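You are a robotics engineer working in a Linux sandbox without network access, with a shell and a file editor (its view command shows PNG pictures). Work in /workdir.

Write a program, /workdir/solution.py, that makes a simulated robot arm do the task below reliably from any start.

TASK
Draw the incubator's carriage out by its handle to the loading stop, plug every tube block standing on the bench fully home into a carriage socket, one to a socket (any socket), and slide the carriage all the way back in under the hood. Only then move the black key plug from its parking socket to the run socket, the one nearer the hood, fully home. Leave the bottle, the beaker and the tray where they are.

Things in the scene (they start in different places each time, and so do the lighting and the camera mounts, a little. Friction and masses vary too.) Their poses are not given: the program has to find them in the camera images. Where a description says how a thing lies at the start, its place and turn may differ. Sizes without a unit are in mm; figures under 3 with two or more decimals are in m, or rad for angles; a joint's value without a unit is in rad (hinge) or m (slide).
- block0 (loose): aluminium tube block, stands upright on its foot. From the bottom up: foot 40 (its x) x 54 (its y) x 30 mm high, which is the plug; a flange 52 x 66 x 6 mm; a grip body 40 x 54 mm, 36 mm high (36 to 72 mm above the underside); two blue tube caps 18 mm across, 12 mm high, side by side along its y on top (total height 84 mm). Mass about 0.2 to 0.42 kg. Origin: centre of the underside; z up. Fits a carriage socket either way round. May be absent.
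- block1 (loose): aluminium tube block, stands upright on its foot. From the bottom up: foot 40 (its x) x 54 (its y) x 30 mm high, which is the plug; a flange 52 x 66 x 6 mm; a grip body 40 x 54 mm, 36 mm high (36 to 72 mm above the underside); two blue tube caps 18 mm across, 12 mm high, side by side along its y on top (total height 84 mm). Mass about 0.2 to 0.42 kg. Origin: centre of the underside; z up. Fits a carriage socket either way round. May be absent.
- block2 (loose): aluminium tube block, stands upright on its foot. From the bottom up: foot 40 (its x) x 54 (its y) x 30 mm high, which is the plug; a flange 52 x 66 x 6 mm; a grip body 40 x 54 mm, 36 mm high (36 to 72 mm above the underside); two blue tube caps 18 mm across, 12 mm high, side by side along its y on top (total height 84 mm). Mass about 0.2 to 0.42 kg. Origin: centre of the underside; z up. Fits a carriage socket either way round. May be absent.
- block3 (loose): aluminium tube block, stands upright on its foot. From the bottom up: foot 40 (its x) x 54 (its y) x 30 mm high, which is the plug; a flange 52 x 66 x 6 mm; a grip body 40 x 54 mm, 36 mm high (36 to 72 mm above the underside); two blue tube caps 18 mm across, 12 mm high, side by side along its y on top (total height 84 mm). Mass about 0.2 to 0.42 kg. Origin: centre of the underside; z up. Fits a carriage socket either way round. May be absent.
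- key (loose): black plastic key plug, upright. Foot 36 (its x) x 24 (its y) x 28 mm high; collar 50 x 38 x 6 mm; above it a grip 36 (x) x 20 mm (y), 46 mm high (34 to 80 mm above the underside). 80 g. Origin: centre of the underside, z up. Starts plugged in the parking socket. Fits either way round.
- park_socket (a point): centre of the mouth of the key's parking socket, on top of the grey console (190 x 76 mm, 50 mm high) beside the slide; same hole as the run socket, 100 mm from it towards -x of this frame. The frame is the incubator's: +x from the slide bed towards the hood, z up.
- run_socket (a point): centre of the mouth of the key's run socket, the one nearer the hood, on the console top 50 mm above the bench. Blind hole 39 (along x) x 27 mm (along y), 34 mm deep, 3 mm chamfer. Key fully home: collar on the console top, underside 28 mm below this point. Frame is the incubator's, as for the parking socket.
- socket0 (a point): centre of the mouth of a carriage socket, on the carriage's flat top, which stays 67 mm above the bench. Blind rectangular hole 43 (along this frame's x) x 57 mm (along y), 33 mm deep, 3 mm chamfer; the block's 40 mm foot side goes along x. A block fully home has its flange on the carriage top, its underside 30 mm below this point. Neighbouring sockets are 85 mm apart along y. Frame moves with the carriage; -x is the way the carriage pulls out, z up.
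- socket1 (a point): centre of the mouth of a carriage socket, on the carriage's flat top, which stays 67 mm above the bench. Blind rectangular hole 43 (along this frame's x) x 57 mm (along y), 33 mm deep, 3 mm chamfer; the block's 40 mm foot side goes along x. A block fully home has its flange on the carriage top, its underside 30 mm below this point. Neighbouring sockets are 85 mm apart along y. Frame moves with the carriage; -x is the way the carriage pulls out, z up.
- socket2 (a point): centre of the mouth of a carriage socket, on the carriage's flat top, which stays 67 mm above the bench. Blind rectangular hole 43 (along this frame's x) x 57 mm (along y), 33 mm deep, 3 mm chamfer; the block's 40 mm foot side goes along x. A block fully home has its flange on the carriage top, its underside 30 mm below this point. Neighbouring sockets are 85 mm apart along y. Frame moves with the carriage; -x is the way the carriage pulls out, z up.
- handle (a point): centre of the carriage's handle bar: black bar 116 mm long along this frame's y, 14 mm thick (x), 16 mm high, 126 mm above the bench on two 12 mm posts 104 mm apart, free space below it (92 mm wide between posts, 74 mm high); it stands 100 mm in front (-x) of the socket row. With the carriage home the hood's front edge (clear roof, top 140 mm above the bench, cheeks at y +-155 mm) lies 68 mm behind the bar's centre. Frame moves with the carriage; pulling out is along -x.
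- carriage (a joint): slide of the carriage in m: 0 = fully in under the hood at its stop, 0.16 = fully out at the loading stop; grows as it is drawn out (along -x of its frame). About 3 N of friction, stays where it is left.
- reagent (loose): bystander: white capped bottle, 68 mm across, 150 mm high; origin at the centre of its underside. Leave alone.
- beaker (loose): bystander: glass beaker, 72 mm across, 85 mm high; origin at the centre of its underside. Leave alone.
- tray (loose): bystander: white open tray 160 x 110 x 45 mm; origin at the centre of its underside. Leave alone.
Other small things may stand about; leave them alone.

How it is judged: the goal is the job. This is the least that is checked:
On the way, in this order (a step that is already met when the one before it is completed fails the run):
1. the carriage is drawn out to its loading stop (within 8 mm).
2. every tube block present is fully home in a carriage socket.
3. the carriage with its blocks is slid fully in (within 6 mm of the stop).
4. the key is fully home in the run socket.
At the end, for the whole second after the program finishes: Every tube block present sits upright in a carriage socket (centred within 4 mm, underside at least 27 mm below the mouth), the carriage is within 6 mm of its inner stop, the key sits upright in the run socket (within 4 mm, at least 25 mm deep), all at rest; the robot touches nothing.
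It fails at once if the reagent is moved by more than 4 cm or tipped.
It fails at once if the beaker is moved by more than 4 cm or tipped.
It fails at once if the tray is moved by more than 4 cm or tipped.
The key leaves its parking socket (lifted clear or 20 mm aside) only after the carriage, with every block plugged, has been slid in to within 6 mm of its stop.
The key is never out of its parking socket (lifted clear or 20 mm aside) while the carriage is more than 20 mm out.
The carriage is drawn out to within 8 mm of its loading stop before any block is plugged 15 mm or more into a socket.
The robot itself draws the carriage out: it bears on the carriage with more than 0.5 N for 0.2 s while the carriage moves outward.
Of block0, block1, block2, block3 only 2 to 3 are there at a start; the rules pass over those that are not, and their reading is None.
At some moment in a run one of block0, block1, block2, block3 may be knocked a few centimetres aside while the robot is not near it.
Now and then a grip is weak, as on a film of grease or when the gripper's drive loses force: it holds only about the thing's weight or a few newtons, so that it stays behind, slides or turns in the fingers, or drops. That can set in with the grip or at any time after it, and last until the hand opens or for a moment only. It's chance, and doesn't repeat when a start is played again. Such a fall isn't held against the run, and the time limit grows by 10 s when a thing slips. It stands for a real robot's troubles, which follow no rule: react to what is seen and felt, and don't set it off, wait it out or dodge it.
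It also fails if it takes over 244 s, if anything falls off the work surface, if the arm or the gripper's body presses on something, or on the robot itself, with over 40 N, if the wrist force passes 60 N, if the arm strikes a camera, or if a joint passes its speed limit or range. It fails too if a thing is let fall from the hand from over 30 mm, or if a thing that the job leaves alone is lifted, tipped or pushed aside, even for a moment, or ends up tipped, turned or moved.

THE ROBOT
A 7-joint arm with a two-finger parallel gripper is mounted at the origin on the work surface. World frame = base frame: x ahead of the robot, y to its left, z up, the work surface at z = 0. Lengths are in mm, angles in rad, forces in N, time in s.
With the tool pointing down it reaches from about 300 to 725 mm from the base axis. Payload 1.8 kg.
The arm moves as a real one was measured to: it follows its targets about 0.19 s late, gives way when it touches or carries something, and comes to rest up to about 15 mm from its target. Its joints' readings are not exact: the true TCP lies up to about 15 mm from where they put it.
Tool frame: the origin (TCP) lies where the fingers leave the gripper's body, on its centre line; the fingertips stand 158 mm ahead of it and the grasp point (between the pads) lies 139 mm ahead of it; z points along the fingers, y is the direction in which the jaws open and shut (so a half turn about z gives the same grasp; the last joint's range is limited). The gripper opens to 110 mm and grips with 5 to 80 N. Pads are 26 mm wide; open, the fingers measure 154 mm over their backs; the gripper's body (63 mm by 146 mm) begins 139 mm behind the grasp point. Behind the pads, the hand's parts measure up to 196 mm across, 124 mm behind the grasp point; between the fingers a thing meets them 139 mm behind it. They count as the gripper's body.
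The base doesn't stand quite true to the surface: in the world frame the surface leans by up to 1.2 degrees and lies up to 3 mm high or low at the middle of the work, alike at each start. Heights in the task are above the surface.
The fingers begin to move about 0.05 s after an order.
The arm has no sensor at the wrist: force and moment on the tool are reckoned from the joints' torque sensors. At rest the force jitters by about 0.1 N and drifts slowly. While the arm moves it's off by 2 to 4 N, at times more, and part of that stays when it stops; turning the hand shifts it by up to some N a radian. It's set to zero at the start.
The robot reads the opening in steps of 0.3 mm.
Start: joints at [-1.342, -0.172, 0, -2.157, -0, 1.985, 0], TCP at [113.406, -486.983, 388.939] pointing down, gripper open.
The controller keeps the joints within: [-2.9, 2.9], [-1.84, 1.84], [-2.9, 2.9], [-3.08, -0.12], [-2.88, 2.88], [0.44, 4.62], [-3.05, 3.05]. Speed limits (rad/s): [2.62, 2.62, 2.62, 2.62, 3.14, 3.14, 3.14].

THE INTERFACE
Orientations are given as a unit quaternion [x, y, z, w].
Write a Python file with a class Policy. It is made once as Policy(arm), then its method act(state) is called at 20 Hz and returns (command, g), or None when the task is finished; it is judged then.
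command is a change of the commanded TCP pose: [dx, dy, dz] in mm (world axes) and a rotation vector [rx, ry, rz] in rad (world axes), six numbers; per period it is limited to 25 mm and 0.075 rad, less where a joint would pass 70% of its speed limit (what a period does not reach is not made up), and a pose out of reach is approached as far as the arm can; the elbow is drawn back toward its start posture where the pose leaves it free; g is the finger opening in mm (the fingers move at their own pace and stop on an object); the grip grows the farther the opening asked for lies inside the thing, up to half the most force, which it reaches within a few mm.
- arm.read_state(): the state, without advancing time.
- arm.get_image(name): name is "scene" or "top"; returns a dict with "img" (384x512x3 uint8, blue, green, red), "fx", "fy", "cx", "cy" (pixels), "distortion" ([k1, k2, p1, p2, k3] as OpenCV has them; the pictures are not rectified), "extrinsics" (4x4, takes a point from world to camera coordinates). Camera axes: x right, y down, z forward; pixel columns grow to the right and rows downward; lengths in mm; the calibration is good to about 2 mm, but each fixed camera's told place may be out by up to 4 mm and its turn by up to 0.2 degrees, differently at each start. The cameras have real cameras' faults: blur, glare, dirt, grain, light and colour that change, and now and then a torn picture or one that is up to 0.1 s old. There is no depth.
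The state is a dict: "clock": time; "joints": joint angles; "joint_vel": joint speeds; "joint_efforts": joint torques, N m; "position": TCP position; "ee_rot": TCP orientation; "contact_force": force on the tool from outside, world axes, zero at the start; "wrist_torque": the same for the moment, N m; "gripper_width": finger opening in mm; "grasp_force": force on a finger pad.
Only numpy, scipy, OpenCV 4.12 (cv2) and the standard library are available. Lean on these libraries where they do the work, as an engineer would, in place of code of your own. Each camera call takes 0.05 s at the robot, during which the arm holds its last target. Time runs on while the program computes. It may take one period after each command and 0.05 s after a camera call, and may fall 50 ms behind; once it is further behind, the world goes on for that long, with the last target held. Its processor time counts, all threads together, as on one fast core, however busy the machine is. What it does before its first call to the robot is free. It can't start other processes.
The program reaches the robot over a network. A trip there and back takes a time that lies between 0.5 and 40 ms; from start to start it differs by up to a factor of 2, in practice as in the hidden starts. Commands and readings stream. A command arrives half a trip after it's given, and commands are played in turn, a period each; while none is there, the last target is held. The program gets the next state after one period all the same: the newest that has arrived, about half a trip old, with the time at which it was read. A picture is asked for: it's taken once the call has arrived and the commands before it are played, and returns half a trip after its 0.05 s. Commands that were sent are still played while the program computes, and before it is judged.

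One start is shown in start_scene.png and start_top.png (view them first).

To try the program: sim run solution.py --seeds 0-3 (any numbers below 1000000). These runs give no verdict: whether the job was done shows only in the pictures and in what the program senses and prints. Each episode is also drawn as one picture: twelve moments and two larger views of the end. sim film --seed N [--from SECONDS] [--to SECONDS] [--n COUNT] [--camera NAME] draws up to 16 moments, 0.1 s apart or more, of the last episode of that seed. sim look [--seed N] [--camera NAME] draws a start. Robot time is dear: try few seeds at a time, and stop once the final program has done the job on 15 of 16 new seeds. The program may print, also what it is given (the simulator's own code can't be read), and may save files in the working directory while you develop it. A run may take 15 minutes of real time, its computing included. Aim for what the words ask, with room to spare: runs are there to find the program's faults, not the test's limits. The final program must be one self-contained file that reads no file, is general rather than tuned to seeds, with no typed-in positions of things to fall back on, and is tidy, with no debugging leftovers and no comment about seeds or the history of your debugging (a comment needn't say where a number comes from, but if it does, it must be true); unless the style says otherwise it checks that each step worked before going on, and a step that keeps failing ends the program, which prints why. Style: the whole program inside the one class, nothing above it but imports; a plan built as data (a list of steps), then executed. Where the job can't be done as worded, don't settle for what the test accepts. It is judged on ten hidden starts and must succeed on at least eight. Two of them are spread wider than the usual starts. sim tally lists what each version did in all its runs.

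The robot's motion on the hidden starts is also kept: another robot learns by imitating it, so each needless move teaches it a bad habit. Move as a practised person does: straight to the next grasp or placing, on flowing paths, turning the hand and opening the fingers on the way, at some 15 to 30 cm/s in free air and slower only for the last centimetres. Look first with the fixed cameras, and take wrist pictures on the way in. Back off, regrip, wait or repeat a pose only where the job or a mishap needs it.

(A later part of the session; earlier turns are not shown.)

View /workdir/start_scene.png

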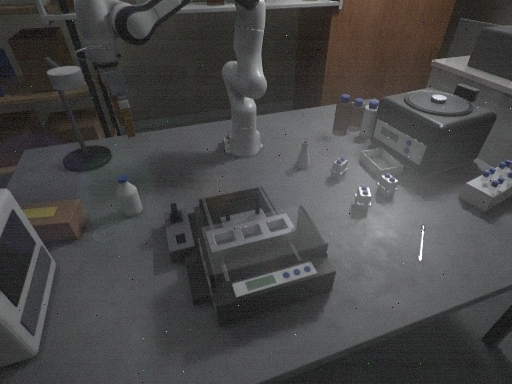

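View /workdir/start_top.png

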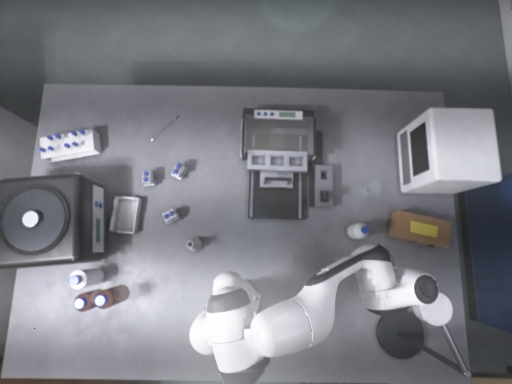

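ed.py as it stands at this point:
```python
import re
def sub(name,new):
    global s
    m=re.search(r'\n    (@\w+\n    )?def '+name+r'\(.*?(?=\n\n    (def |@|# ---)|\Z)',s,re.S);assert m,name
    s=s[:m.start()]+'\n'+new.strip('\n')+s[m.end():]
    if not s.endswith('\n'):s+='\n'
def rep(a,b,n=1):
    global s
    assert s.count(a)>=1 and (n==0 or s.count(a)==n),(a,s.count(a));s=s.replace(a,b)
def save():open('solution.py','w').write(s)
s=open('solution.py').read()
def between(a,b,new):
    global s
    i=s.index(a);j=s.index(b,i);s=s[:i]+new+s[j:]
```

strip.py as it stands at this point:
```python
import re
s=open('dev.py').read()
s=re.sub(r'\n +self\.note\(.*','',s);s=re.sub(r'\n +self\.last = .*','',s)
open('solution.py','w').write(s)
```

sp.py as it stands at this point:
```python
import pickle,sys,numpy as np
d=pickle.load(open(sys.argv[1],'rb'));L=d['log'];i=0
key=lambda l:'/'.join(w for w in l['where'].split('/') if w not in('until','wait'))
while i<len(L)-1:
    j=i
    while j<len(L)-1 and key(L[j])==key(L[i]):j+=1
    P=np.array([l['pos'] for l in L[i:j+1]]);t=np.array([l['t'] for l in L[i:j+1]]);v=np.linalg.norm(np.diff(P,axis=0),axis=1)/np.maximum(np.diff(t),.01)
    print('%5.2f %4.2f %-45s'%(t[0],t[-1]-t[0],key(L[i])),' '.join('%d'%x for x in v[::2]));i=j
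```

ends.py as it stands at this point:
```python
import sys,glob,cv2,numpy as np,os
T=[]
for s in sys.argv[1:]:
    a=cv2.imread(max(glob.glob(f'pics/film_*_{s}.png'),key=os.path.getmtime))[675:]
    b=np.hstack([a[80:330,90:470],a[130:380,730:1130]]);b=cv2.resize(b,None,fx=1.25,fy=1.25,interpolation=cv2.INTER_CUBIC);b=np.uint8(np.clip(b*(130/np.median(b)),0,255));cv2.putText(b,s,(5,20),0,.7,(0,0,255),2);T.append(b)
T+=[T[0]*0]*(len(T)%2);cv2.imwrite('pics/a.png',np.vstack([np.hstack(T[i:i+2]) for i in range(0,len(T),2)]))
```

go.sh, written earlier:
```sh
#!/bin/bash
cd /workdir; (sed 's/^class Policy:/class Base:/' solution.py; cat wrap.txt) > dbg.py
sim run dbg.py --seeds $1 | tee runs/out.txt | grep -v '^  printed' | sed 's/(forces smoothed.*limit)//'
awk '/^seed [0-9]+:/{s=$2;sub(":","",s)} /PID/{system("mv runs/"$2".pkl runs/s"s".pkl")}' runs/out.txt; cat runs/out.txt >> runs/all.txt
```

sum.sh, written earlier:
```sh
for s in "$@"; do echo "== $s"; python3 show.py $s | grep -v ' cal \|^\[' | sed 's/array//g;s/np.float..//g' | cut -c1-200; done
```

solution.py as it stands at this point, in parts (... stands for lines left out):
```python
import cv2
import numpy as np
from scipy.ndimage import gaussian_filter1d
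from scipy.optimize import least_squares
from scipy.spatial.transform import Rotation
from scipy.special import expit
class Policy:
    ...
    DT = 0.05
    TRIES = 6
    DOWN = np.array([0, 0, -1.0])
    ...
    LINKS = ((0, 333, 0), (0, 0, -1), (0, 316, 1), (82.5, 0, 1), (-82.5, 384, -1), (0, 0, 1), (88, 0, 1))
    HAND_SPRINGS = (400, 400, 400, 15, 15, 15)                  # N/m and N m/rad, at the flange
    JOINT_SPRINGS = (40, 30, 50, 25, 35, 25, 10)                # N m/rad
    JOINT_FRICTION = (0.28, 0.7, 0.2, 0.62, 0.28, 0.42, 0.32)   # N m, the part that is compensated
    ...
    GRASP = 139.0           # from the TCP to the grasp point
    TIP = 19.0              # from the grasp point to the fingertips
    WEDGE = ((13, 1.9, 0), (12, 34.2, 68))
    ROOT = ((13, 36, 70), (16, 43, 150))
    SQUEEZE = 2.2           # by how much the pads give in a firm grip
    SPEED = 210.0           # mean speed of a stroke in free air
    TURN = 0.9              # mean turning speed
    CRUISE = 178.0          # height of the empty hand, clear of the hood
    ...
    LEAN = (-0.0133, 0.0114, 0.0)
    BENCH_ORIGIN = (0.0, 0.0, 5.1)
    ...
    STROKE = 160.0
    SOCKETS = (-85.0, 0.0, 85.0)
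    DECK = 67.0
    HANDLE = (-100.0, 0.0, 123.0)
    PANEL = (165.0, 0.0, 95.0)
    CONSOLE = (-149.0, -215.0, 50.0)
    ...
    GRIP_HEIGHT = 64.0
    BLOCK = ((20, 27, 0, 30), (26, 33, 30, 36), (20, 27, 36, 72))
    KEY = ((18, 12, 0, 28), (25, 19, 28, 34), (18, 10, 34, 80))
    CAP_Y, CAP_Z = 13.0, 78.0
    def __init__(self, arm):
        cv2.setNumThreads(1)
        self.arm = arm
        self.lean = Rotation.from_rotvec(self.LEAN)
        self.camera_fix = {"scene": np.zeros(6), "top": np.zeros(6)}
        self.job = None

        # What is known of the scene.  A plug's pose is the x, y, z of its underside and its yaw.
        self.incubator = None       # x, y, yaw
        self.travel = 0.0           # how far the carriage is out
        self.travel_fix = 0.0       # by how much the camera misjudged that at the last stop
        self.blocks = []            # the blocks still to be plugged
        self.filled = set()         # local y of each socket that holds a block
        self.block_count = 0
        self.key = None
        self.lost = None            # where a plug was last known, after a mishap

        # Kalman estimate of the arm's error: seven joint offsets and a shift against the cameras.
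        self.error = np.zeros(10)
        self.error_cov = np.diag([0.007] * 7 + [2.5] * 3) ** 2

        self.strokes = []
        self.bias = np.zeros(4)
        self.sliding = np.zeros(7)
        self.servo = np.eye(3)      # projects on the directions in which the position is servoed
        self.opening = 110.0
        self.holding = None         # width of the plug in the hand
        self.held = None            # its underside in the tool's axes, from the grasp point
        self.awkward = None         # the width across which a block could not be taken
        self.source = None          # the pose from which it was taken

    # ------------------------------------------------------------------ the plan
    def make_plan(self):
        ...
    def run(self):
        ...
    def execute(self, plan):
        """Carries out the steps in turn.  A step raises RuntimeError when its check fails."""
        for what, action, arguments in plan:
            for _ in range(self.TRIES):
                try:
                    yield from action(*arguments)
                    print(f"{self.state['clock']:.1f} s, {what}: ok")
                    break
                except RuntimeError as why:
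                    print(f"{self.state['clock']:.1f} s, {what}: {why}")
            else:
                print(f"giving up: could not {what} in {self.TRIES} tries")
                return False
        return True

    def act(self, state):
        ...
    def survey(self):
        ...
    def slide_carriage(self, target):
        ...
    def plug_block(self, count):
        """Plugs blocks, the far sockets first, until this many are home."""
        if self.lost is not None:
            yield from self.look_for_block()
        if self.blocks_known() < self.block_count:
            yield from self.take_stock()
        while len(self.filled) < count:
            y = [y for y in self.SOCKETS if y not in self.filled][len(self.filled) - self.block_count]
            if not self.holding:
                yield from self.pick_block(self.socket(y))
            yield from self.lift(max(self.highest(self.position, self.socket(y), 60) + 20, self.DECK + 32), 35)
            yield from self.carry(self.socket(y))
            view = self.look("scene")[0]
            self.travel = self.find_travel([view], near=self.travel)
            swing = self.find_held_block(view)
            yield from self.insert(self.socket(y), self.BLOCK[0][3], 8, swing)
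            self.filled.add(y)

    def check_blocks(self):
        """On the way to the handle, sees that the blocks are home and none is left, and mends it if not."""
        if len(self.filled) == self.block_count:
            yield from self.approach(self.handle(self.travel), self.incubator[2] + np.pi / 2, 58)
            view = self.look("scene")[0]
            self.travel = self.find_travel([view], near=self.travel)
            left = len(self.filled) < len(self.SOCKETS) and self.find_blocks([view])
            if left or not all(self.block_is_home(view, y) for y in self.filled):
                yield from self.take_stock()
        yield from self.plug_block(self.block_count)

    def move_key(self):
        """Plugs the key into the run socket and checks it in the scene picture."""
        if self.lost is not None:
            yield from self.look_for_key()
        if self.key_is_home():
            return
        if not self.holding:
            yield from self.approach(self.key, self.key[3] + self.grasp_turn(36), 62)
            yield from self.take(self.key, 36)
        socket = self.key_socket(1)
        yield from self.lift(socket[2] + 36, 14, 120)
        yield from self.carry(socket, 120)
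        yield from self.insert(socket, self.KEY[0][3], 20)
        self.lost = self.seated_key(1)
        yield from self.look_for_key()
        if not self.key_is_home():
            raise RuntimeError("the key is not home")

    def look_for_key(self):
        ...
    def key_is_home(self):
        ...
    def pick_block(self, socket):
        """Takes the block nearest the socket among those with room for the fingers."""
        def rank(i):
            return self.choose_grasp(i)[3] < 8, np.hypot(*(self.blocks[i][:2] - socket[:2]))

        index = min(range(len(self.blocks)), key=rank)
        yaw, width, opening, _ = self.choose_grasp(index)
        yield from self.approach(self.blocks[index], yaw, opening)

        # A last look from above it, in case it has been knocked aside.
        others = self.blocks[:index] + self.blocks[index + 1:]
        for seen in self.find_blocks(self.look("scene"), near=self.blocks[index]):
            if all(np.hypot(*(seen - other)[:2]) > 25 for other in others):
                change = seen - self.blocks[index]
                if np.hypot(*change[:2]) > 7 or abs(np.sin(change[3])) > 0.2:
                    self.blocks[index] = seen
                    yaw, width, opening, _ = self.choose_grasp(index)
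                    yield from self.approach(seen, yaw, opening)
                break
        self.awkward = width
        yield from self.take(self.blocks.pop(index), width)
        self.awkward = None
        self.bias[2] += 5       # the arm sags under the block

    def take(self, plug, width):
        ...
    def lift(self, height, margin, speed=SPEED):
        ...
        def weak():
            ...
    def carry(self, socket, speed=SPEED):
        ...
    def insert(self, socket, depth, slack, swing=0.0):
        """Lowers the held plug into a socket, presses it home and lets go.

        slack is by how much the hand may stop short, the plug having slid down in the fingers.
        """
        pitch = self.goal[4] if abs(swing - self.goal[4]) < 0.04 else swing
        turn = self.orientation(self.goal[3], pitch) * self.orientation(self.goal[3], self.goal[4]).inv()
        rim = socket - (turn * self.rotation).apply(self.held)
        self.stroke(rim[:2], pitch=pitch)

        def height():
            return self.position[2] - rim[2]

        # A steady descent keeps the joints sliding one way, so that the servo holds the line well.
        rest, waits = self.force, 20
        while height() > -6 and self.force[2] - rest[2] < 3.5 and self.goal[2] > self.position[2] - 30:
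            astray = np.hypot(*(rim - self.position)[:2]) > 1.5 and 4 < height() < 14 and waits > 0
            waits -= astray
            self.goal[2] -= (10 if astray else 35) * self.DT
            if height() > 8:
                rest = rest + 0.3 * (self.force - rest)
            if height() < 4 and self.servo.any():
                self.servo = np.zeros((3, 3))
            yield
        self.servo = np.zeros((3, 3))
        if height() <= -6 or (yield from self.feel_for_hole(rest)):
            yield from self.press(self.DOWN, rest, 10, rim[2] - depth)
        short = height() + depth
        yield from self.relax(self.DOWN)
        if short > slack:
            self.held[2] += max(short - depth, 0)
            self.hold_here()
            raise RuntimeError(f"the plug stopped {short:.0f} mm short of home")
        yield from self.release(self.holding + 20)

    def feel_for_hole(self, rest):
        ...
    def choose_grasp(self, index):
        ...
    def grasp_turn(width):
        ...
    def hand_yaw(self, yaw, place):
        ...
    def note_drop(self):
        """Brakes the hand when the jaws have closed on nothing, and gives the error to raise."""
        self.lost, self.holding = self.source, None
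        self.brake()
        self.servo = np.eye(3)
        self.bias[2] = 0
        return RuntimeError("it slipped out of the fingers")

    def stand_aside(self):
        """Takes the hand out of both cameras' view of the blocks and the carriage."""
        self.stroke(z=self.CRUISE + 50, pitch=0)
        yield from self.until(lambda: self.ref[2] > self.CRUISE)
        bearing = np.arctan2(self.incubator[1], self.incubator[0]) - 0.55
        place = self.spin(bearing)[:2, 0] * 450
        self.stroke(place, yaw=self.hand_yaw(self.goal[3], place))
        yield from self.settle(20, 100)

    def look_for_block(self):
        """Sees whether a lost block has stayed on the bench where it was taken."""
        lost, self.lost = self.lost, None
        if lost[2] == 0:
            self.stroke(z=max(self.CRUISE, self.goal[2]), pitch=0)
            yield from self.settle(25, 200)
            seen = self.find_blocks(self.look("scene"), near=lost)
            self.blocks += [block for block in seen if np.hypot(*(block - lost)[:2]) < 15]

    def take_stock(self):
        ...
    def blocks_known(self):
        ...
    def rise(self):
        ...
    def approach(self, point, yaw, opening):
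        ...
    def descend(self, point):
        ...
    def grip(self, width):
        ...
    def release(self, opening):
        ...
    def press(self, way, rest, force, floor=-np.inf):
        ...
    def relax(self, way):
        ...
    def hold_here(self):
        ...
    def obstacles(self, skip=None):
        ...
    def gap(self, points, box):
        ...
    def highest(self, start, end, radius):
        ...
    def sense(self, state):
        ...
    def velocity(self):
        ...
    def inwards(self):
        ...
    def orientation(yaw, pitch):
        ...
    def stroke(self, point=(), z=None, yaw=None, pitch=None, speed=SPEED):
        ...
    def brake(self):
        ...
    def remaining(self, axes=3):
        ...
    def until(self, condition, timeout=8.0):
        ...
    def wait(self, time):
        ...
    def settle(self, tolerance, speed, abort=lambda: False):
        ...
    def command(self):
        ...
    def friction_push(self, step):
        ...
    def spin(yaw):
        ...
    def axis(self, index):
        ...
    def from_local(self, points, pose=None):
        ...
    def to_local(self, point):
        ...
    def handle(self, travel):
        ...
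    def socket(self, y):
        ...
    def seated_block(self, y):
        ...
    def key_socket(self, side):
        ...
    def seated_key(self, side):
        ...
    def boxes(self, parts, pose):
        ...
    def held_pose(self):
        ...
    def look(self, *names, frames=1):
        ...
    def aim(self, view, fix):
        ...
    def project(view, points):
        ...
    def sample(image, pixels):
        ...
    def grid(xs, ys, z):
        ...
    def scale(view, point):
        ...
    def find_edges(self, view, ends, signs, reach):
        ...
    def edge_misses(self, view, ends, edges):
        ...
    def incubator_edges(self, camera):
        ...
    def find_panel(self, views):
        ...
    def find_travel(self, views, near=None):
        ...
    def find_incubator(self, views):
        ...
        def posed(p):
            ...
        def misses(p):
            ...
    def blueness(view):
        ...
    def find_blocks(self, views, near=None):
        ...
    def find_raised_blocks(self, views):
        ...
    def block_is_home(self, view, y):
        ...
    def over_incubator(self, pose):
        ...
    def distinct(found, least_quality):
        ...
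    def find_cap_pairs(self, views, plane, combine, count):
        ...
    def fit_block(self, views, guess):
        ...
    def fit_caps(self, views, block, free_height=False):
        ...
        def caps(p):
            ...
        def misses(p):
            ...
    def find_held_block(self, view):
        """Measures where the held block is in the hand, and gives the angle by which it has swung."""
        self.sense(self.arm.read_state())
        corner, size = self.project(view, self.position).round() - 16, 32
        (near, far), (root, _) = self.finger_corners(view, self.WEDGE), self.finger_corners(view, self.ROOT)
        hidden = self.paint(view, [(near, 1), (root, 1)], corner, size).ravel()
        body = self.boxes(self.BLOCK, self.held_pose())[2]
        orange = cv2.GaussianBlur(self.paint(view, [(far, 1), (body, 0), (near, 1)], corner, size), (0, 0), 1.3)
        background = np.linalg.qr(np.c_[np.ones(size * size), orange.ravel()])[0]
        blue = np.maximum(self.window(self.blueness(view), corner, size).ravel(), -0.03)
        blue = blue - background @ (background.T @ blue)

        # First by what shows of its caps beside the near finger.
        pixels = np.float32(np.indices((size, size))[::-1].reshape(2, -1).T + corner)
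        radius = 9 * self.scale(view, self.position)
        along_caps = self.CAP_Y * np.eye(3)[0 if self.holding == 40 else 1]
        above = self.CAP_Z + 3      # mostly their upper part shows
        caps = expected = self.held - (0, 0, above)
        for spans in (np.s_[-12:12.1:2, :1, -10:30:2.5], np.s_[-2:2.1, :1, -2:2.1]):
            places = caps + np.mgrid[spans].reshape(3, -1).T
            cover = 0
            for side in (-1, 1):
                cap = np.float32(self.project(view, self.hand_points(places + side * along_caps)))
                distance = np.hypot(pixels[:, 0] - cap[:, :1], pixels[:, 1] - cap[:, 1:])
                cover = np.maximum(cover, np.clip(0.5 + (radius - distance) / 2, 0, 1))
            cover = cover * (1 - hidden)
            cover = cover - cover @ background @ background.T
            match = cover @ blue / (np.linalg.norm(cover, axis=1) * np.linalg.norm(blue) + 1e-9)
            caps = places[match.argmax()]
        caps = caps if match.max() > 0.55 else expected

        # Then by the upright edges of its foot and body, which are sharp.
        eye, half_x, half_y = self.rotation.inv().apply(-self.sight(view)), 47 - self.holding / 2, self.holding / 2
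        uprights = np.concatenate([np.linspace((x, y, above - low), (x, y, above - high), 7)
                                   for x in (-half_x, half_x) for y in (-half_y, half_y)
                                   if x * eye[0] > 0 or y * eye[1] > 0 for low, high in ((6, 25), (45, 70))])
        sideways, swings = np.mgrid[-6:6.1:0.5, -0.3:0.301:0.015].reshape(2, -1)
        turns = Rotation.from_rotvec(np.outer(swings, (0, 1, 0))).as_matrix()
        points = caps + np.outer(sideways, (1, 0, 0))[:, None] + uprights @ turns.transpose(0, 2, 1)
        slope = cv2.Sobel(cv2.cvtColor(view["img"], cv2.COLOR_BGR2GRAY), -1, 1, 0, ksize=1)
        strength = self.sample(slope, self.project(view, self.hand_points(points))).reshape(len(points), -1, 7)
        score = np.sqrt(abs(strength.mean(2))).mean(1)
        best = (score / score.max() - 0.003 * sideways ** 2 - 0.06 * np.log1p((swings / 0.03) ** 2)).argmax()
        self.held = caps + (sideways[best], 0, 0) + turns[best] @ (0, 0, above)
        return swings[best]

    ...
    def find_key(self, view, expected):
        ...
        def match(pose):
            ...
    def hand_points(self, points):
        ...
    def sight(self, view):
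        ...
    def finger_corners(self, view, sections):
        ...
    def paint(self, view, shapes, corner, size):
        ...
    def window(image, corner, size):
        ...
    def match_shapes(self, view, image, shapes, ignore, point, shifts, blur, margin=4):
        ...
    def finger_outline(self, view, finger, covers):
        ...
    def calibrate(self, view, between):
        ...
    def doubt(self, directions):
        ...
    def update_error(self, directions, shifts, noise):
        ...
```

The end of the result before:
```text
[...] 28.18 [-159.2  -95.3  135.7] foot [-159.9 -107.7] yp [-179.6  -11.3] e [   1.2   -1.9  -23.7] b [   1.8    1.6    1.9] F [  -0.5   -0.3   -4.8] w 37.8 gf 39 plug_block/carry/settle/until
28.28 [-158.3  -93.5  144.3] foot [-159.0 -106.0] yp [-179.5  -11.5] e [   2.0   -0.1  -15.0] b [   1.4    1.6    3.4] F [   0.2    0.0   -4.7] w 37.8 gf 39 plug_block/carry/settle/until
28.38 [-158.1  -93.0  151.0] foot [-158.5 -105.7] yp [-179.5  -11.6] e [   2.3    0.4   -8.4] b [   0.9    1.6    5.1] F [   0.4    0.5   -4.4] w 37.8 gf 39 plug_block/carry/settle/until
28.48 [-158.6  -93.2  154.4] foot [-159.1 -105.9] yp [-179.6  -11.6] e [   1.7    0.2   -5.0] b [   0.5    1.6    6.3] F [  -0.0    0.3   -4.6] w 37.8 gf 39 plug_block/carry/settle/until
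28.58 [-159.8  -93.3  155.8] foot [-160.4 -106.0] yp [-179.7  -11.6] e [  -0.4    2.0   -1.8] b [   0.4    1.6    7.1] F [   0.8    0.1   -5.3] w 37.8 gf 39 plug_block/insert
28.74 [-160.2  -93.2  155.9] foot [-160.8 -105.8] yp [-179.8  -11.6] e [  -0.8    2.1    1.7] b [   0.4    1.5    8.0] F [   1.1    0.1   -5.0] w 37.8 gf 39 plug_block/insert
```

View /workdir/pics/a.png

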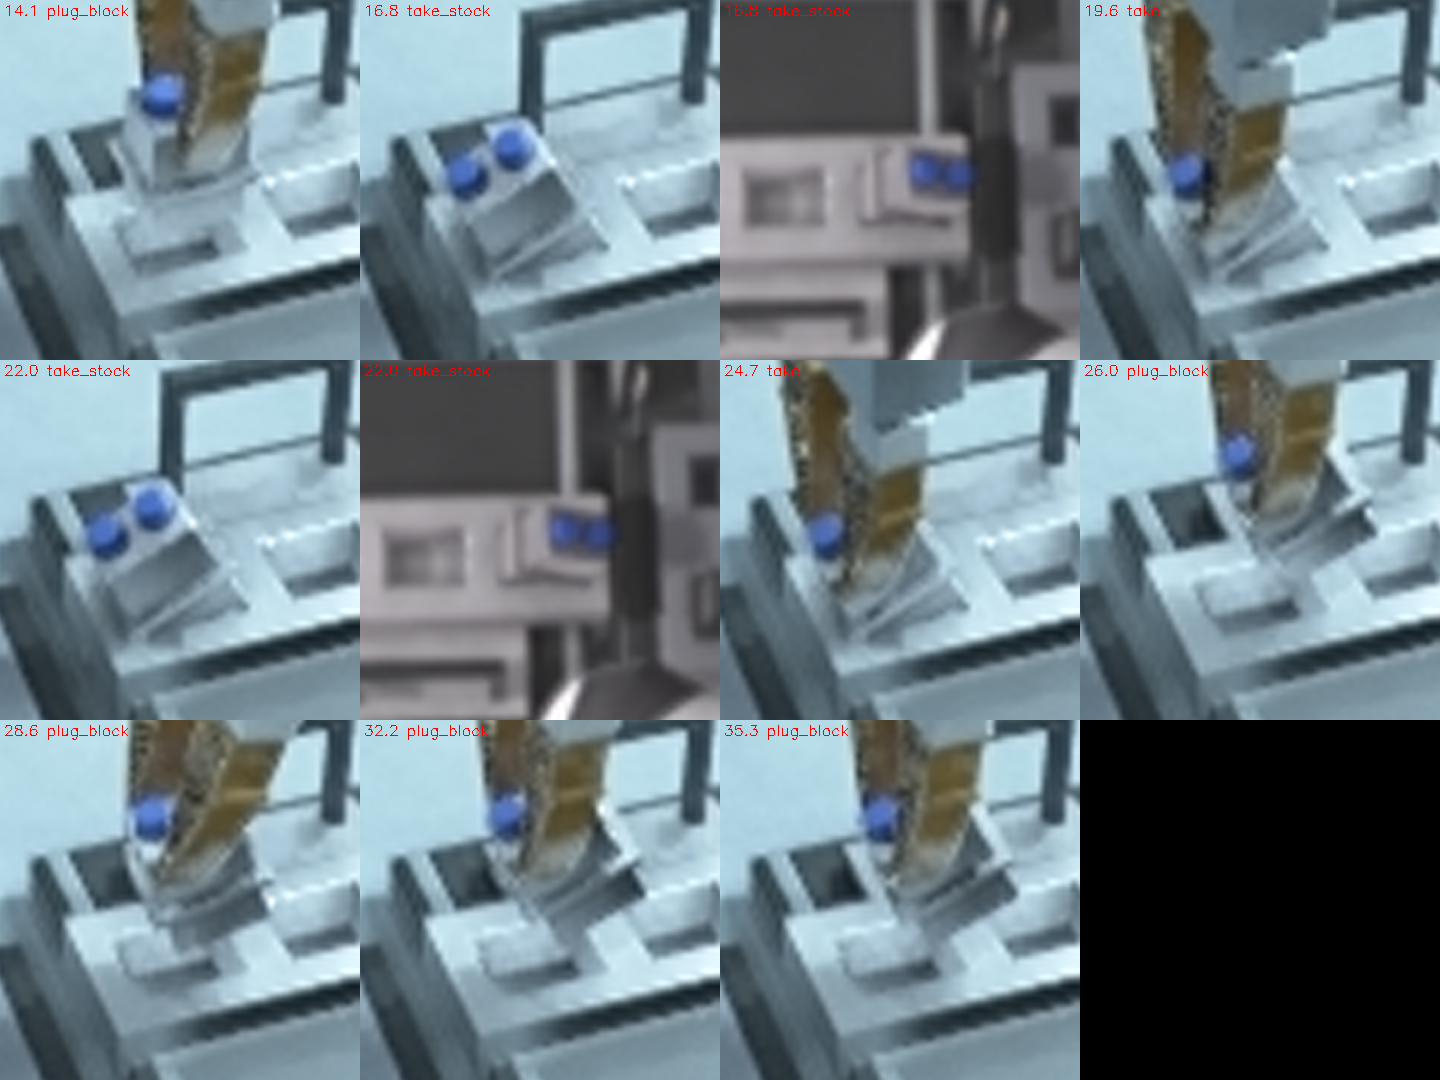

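```bash
cd /workdir && cp dev.py solution.py && cat > e.py <<'EOF'
from ed import *
rep('''            yield from self.lift(max(self.highest(self.position, self.socket(y), 60) + 20, self.DECK + 32), 35)
            yield from self.carry(self.socket(y))
''','''            yield from self.lift(self.clear_height(self.socket(y)), 35)
            yield from self.carry(self.socket(y), self.incubator[2])
''')
rep('''            yield from self.insert(self.socket(y), self.BLOCK[0][3], 8, swing)
''','''            try:
                yield from self.insert(self.socket(y), self.BLOCK[0][3], 8, swing)
            except RuntimeError:
                if self.holding:
                    yield from self.put_down()
                raise
''')
rep("self.carry(socket, 120)","self.carry(socket, self.incubator[2], 120)")
sub('carry','''
    def carry(self, place, turn, speed=SPEED):
        """Brings the lifted plug to hover over a place, turned to this yaw."""
        yaw = self.hand_yaw(turn + self.grasp_turn(self.holding), place)
        rim = place - self.orientation(yaw, self.goal[4]).apply(self.held)
        self.stroke(rim[:2], yaw=yaw, speed=speed)
        yield from self.until(lambda: self.remaining(2) < 25)
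        self.stroke(z=rim[2] + 22)
        yield from self.settle(5.0, 16)
''')
sub('highest','''
    def clear_height(self, place):
        """The height at which a block passes over all that lies between the hand and a place."""
        path = np.linspace(self.position, place, 40)
        return max([self.DECK + 32] + [box[5] + 20 for box in self.obstacles() if self.gap(path, box) < 60])
''')
rep('''    def stand_aside(self):''','''    def put_down(self):
        """Stands a block that will not go in on the bench, where it rights itself, to be taken afresh."""
        yield from self.lift(self.clear_height(self.free_spot[:3]) + 15, 15)
        yield from self.carry(self.free_spot[:3], self.free_spot[3])
        self.servo = np.zeros((3, 3))
        yield from self.press(self.DOWN, self.force, 7)
        yield from self.relax(self.DOWN)
        yield from self.release(self.holding + 20)
        self.lost = self.free_spot

    def stand_aside(self):''')
rep('''        self.awkward = None
        self.bias''','''        self.awkward = None
        if self.source[2] == 0:
            self.free_spot = self.source
        self.bias''')
rep('''        self.lost = None            #''','''        self.free_spot = None       # where a block was last taken from the bench
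        self.lost = None            #''')
rep('''        self.stroke(rim[:2], pitch=pitch)
''','''        swung = pitch != self.goal[4]
        self.stroke(rim[:2], pitch=pitch)
        if swung:
            yield from self.settle(3.0, 16)
''')
rep("-0.3:0.301:0.015","-0.45:0.451:0.015")
rep("np.hypot(*(block - lost)[:2]) < 15]","np.hypot(*(block - lost)[:2]) < 25]")
save()
EOF
python3 e.py; cp solution.py dev.py; ./go.sh 101 "[\"D'insert' in w and z<85\"]"; sh sum.sh 101; python3 strip.py
```

```text
seed 101: ran (60.8 s, 0.99 s of it while the program computed)
  peaks : {'wrist_N': 16.49, 'joint_speed': 0.41}
    0.1 s, look at the bench: ok
    7.9 s, draw the carriage out: ok
    14.4 s, plug block 1: it slipped out of the fingers
    25.8 s, plug block 1: ok
    35.8 s, plug block 2: ok
    46.2 s, plug block 3: ok
    47.3 s, check the blocks: ok
    51.3 s, slide the carriage in: ok
    59.2 s, move the key: ok
    done
    PID 4144 dq [ 5.3  4.1  6.2 -5.8  1.9 -4.9 -0. ] [-0.9  0.7 -0.8]
seed 101 drawn, picture: /workdir/pics/film_89_101.png
1 run
== 101
7.51 touch [-7.4]
7.86 travel 158.6902576653032 -7.437681930111687
9.26 relook [ 1.6 -1.6  0.   3.2]
14.06 held [-1.3  0.  64.9] {'score': 0.84, 'was': ([ 0.7,  0. , 63.4]), 'caps': ([  0.7,   0. , -16.1]), 'side': -2.0, 'swing': -0.0, 'edge': 6.3} travel 160.3
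14.06 INJECT D'insert' in w and z<85
16.47 check [0. 0. 0.] 7.992111994425954e-08
16.47 check [0. 0. 0.] 3.059867836885388e-08
16.47 check [0. 0. 0.] 7.020196257645495e-08
16.47 stock [([583.6, 404.9,   0. ,   0.8]), ([470.3, 506.9,   0. ,   0.2]), ([ 594.5, -114.8,   47.5,    0.1])] set()
20.68 held [-32.5   0.   64.5] {'score': 0.84, 'was': ([-0.8,  0. , 64.2]), 'caps': ([ -0.8,   0. , -10.8]), 'side': -2.0, 'swing': -0.375, 'edge': 7.1} travel 160.4
22.63 entry [-2.5  0.1  3.5] 15
24.48 search 1.55 [-160.4  -99.5  127.6]
25.38 pressed short -2.5 at [ -0.9  -4.9 -32.5] [-160.7  -96.   106.5]
33.63 held [-6.1  0.  63.3] {'score': 0.85, 'was': ([-3.1,  0. , 63.3]), 'caps': ([ -3.1,   0. , -17.7]), 'side': -3.0, 'swing': -0.0, 'edge': 6.8} travel 160.2
34.33 entry [0.6 0.4 3.2] 20
35.38 pressed short -0.9 at [  1.3   1.7 -30.9] [-158.1   -3.7   99.5]
43.94 held [-1.6  0.  64.9] {'score': 0.84, 'was': ([-1.6,  0. , 63.9]), 'caps': ([  0.4,   0. , -16.1]), 'side': -2.0, 'swing': -0.0, 'edge': 7.6} travel 160.3
44.64 entry [-0.2  0.5  2.6] 20
45.79 pressed short -1.4 at [  1.3   0.6 -31.4] [-158.2   84.8  100.5]
47.29 check [ 2.  -0.1  0. ] 0.9269039524256678
47.29 check [-0.9 -2.6  0. ] 0.9408518403037569
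47.29 check [ 3.2 -0.3  0. ] 0.9495614497630531
50.94 touch [-0.2]
51.30 travel 0.7570556384564134 -0.18483801369024058
56.75 entry [-0.8 -0.1  3.1] 20
57.80 pressed short 0.1 at [ -0.2   0.7 -27.9] [ -98.9 -214.9   86. ]
59.20 key [13.4 56.1] 0.37900418 [ -93. -223.   50.]
```

```bash
cd /workdir && cp dev.py solution.py && cat > e.py <<'EOF'
from ed import *
rep("self.BLOCK[0][3], 8, swing)","self.BLOCK[0][3], 8 if self.state['clock']>20 else -99, swing)")
rep("def check_blocks(self):\n","def check_blocks(self):\n")
rep("for what, action, arguments in plan:","for what, action, arguments in plan[:2]:")
save()
EOF
python3 e.py; ./go.sh 7; sh sum.sh 7; python3 sp.py runs/s7.pkl | tail -24 | cut -c1-150; python3 strip.py
```

```text
seed 7: ran (27.62 s, 0.65 s of it while the program computed)
  peaks : {'wrist_N': 15.86, 'joint_speed': 0.31}
    0.1 s, look at the bench: ok
    7.6 s, draw the carriage out: ok
    19.1 s, plug block 1: the plug stopped 2 mm short of home
    26.3 s, plug block 1: ok
    done
    PID 6852 dq [ 4.3  4.7  3.6 -6.   2.4 -4.  -0. ] [-1.2  0.2  0.5]
seed 7 drawn, picture: /workdir/pics/film_90_7.png
1 run
== 7
7.21 touch [-7.3]
7.57 travel 159.40933497722742 -7.275279792109844
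8.87 relook [ 0.3 -0.   0.  -0. ]
12.82 held [-3.3  0.  59.1] {'score': 0.84, 'was': ([-3.8, -0. , 61.6]), 'caps': ([ -0.8,   0. , -21.9]), 'side': -2.5, 'swing': -0.0, 'edge': 4.7} travel 160.2
13.62 entry [-1.  -0.   3.5] 19
14.62 pressed short 1.6 at [  0.3  -0.5 -28.4] [-158.5   -2.9   97.7]
20.07 relook [ 0.1 -0.1  0.  -0. ]
24.18 held [-1.4  0.  61.7] {'score': 0.84, 'was': ([-0.9,  0. , 62.7]), 'caps': ([  0.1,   0. , -19.3]), 'side': -1.5, 'swing': -0.0, 'edge': 4.7} travel 160.0
24.93 entry [-0.3  0.1  3.5] 20
25.93 pressed short 0.4 at [  0.9   0.1 -29.6] [-157.7   -0.5   99.1]
10.27 0.30 plug_block/pick_block/take/grip               15 17 4
10.57 0.50 plug_block/lift                               0 6 18 74 150
11.07 0.90 plug_block/carry                              183 222 212 199 195 260 317 330 315
11.97 0.80 plug_block/carry/settle                       277 219 144 73 41 26 24 18
12.77 1.15 plug_block/insert                             3 3 11 18 34 46 49 44 36 32 32
13.92 0.70 plug_block/insert/press                       33 36 42 48 51 13 0
14.62 0.20 plug_block/insert/relax                       0 3
14.82 0.50 plug_block/put_down/lift                      0 1 6 34 105
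15.32 0.90 plug_block/put_down/carry                     162 185 155 128 186 257 305 321 303
16.22 1.50 plug_block/put_down/carry/settle              263 213 147 120 154 191 199 168 100 25 25 43 36 25 17
17.72 0.95 plug_block/put_down/press                     8 14 33 38 42 40 37 16 5 0
18.67 0.20 plug_block/put_down/relax                     0 5
18.87 0.20 plug_block/put_down/release                   10 19
19.07 0.90 plug_block/look_for_block/settle              18 7 20 82 162 224 248 228 171
19.97 0.11 plug_block/pick_block/approach                63
20.07 1.50 plug_block/pick_block/take/descend/settle     7 34 56 96 149 192 210 202 169 114 48 5 34 32 13
21.57 0.30 plug_block/pick_block/take/grip               2 3 2
21.88 0.50 plug_block/lift                               0 2 20 69 147
22.38 0.90 plug_block/carry                              182 223 213 198 192 261 319 330 310
23.27 0.85 plug_block/carry/settle                       268 209 135 69 40 28 29 20 19
24.12 1.05 plug_block/insert                             5 11 12 23 37 46 48 45 40 35
25.18 0.75 plug_block/insert/press                       33 34 41 48 51 42 6 0
25.93 0.20 plug_block/insert/relax                       0 2
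26.12 0.20 plug_block/insert/release                     0 7
```

```bash
cd /workdir && python3 strip.py; grep -c "note(\|self.last\|plan\[:2\]\|-99" solution.py; grep -n "note(\|self.last\|plan\[:2\]\|-99" solution.py; awk 'length>120{print FNR}' solution.py; md5sum solution.py; sim run solution.py --seeds 300-303 | tee -a runs/final.txt | grep -v ': ok\|printed\|drawn'; python3 ends.py 300 301 302 303
```

View /workdir/pics/a.png

```text
1
887:            plane = self.grid(*(np.arange(-99, 100, 3.0) + c for c in near[:2]), near[2])
f0de99fa6c5c484f8fe7d9cbc16e788d  solution.py
seed 300: ran (39.61 s, 0.83 s of it while the program computed)
  peaks (forces smoothed over 0.04 s; joint_speed as a share of its limit): {'wrist_N': 18.5, 'joint_speed': 0.39}
    done
seed 301: ran (40.28 s, 0.9 s of it while the program computed)
  peaks (forces smoothed over 0.04 s; joint_speed as a share of its limit): {'wrist_N': 15.63, 'joint_speed': 0.33}
    done
seed 302: ran (54.25 s, 0.87 s of it while the program computed)
  peaks (forces smoothed over 0.04 s; joint_speed as a share of its limit): {'wrist_N': 15.93, 'joint_speed': 0.58}
    31.5 s, plug block 3: it slipped out of the fingers
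    done
seed 303: ran (40.72 s, 0.84 s of it while the program computed)
  peaks (forces smoothed over 0.04 s; joint_speed as a share of its limit): {'wrist_N': 16.49, 'joint_speed': 0.41}
    done
4 run
```

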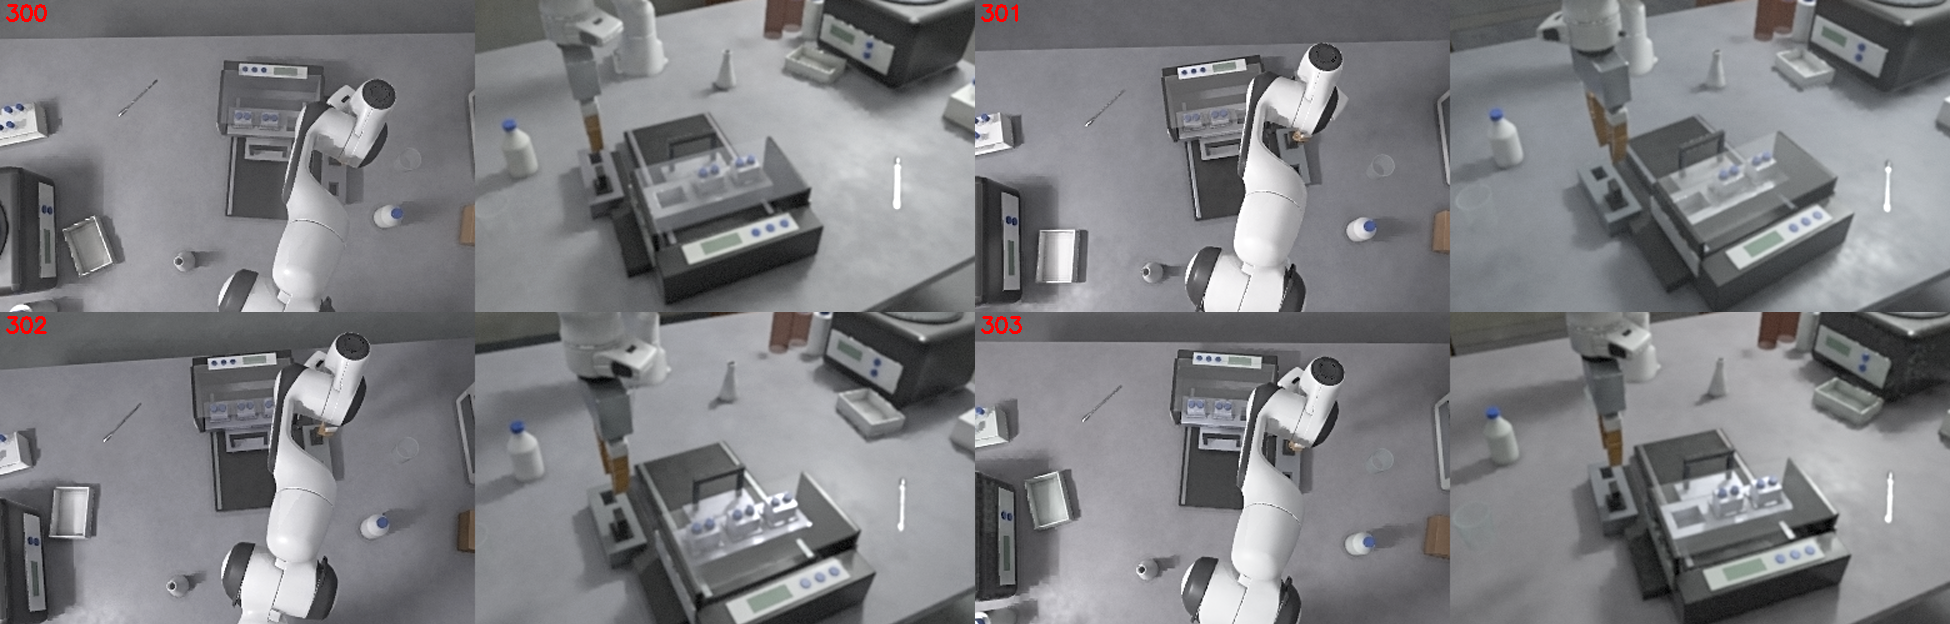

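```bash
cd /workdir && sim run solution.py --seeds 304-309 | tee -a runs/final.txt | grep -v ': ok\|printed\|drawn'; python3 ends.py 304 305 306 307 308 309
```

View /workdir/pics/a.png

```text
seed 304: ran (43.73 s, 1.0 s of it while the program computed)
  peaks (forces smoothed over 0.04 s; joint_speed as a share of its limit): {'wrist_N': 15.03, 'joint_speed': 0.27}
    done
seed 305: ran (43.02 s, 0.89 s of it while the program computed)
  peaks (forces smoothed over 0.04 s; joint_speed as a share of its limit): {'wrist_N': 16.45, 'joint_speed': 0.26}
    done
seed 306: ran (52.13 s, 0.69 s of it while the program computed)
  peaks (forces smoothed over 0.04 s; joint_speed as a share of its limit): {'wrist_N': 16.31, 'joint_speed': 0.59}
    45.7 s, move the key: the grip was too weak and had to be renewed
    done
seed 307: ran (54.75 s, 0.86 s of it while the program computed)
  peaks (forces smoothed over 0.04 s; joint_speed as a share of its limit): {'wrist_N': 17.03, 'joint_speed': 0.32}
    done
seed 308: ran (47.71 s, 0.72 s of it while the program computed)
  peaks (forces smoothed over 0.04 s; joint_speed as a share of its limit): {'wrist_N': 16.43, 'joint_speed': 0.32}
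    done
seed 309: ran (50.88 s, 0.71 s of it while the program computed)
  peaks (forces smoothed over 0.04 s; joint_speed as a share of its limit): {'wrist_N': 17.1, 'joint_speed': 0.59}
    done
6 run
```

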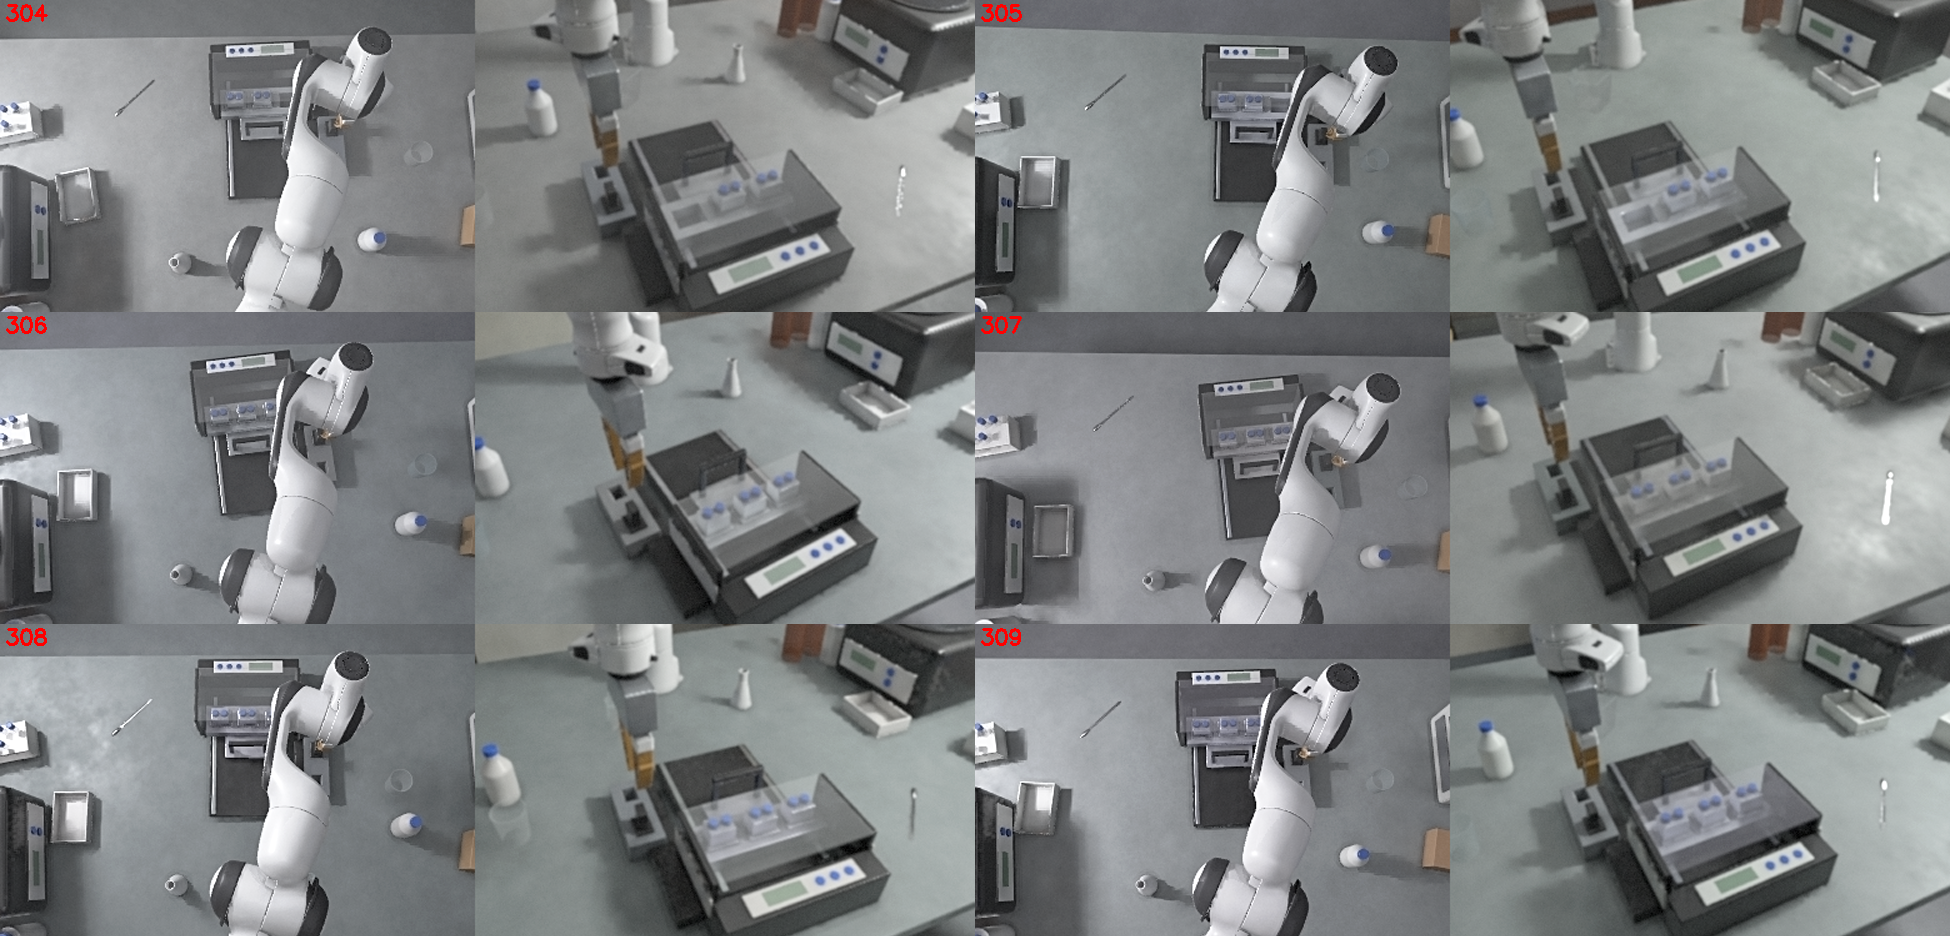

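```bash
cd /workdir && sim run solution.py --seeds 310-315 | tee -a runs/final.txt | grep -v ': ok\|printed\|drawn'; python3 ends.py 310 311 312 313 314 315; sim tally | tail -4; md5sum solution.py
```

View /workdir/pics/a.png

```text
seed 310: ran (50.68 s, 0.89 s of it while the program computed)
  peaks (forces smoothed over 0.04 s; joint_speed as a share of its limit): {'wrist_N': 15.2, 'joint_speed': 0.47}
    done
seed 311: ran (42.57 s, 0.83 s of it while the program computed)
  peaks (forces smoothed over 0.04 s; joint_speed as a share of its limit): {'wrist_N': 18.03, 'joint_speed': 0.4}
    done
seed 312: ran (53.98 s, 0.83 s of it while the program computed)
  peaks (forces smoothed over 0.04 s; joint_speed as a share of its limit): {'wrist_N': 18.76, 'joint_speed': 0.32}
    31.0 s, plug block 2: the plug stopped 19 mm short of home
    done
seed 313: ran (41.67 s, 0.78 s of it while the program computed)
  peaks (forces smoothed over 0.04 s; joint_speed as a share of its limit): {'wrist_N': 16.63, 'joint_speed': 0.57}
    done
seed 314: ran (51.36 s, 0.92 s of it while the program computed)
  peaks (forces smoothed over 0.04 s; joint_speed as a share of its limit): {'wrist_N': 17.29, 'joint_speed': 0.27}
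    done
seed 315: ran (52.22 s, 0.79 s of it while the program computed)
  peaks (forces smoothed over 0.04 s; joint_speed as a share of its limit): {'wrist_N': 14.01, 'joint_speed': 0.44}
    done
6 run
version 24, dbg.py: 1 runs, on seeds 101; peak wrist force 17 N, highest fall 13 mm, largest shift of a thing to be left alone 0 mm
version 25, dbg.py: 1 runs, on seeds 101; peak wrist force 16 N, highest fall 10 mm, largest shift of a thing to be left alone 0 mm
version 26, dbg.py: 1 runs, on seeds 7; peak wrist force 16 N, highest fall 0 mm, largest shift of a thing to be left alone 0 mm
version 27, solution.py as it stands: 16 runs, on seeds 300-315; peak wrist force 19 N, highest fall 1 mm, largest shift of a thing to be left alone 0 mm
f0de99fa6c5c484f8fe7d9cbc16e788d  solution.py
```

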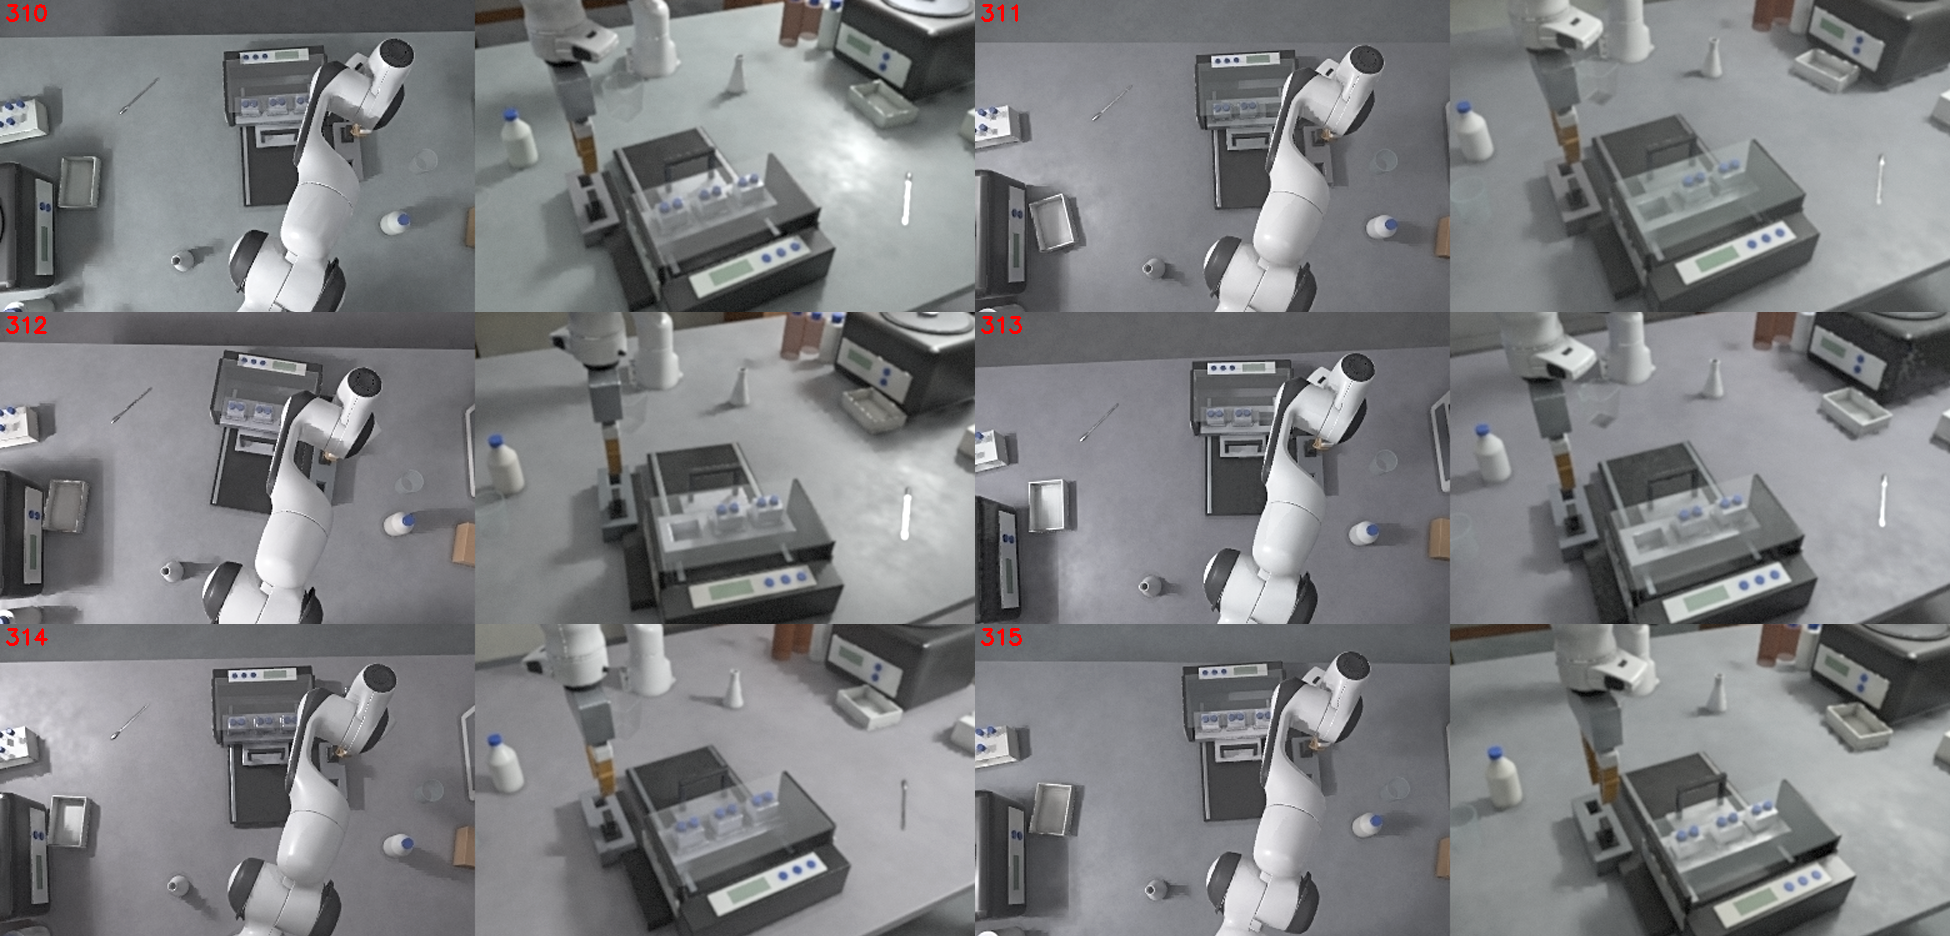

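```bash
cd /workdir && python3 - <<'EOF'
import ast,re
s=open('solution.py').read();print([type(n).__name__ for n in ast.parse(s).body],len(s.splitlines()))
for n in set(re.findall(r'def (\w+)',s))|set(re.findall(r'\n    ([A-Z_]+) =',s))|set(re.findall(r'self\.(\w+)',s)):
    if len(re.findall(r'\b'+n+r'\b',s))<2:print('once',n)
EOF
grep -n -i "seed\|debug\|open(\|pickle\|todo" solution.py; grep -n "print(" solution.py; sim tally | sed -n '13,27p' | cut -c1-170
```

```text
['Import', 'Import', 'ImportFrom', 'ImportFrom', 'ImportFrom', 'ImportFrom', 'ClassDef'] 1151
once __init__
once act
101:                print("done")
109:                    print(f"{self.state['clock']:.1f} s, {what}: ok")
112:                    print(f"{self.state['clock']:.1f} s, {what}: {why}")
114:                print(f"giving up: could not {what} in {self.TRIES} tries")
version 27, solution.py as it stands: 16 runs, on seeds 300-315; peak wrist force 19 N, highest fall 1 mm, largest shift of a thing to be left alone 0 mm
```

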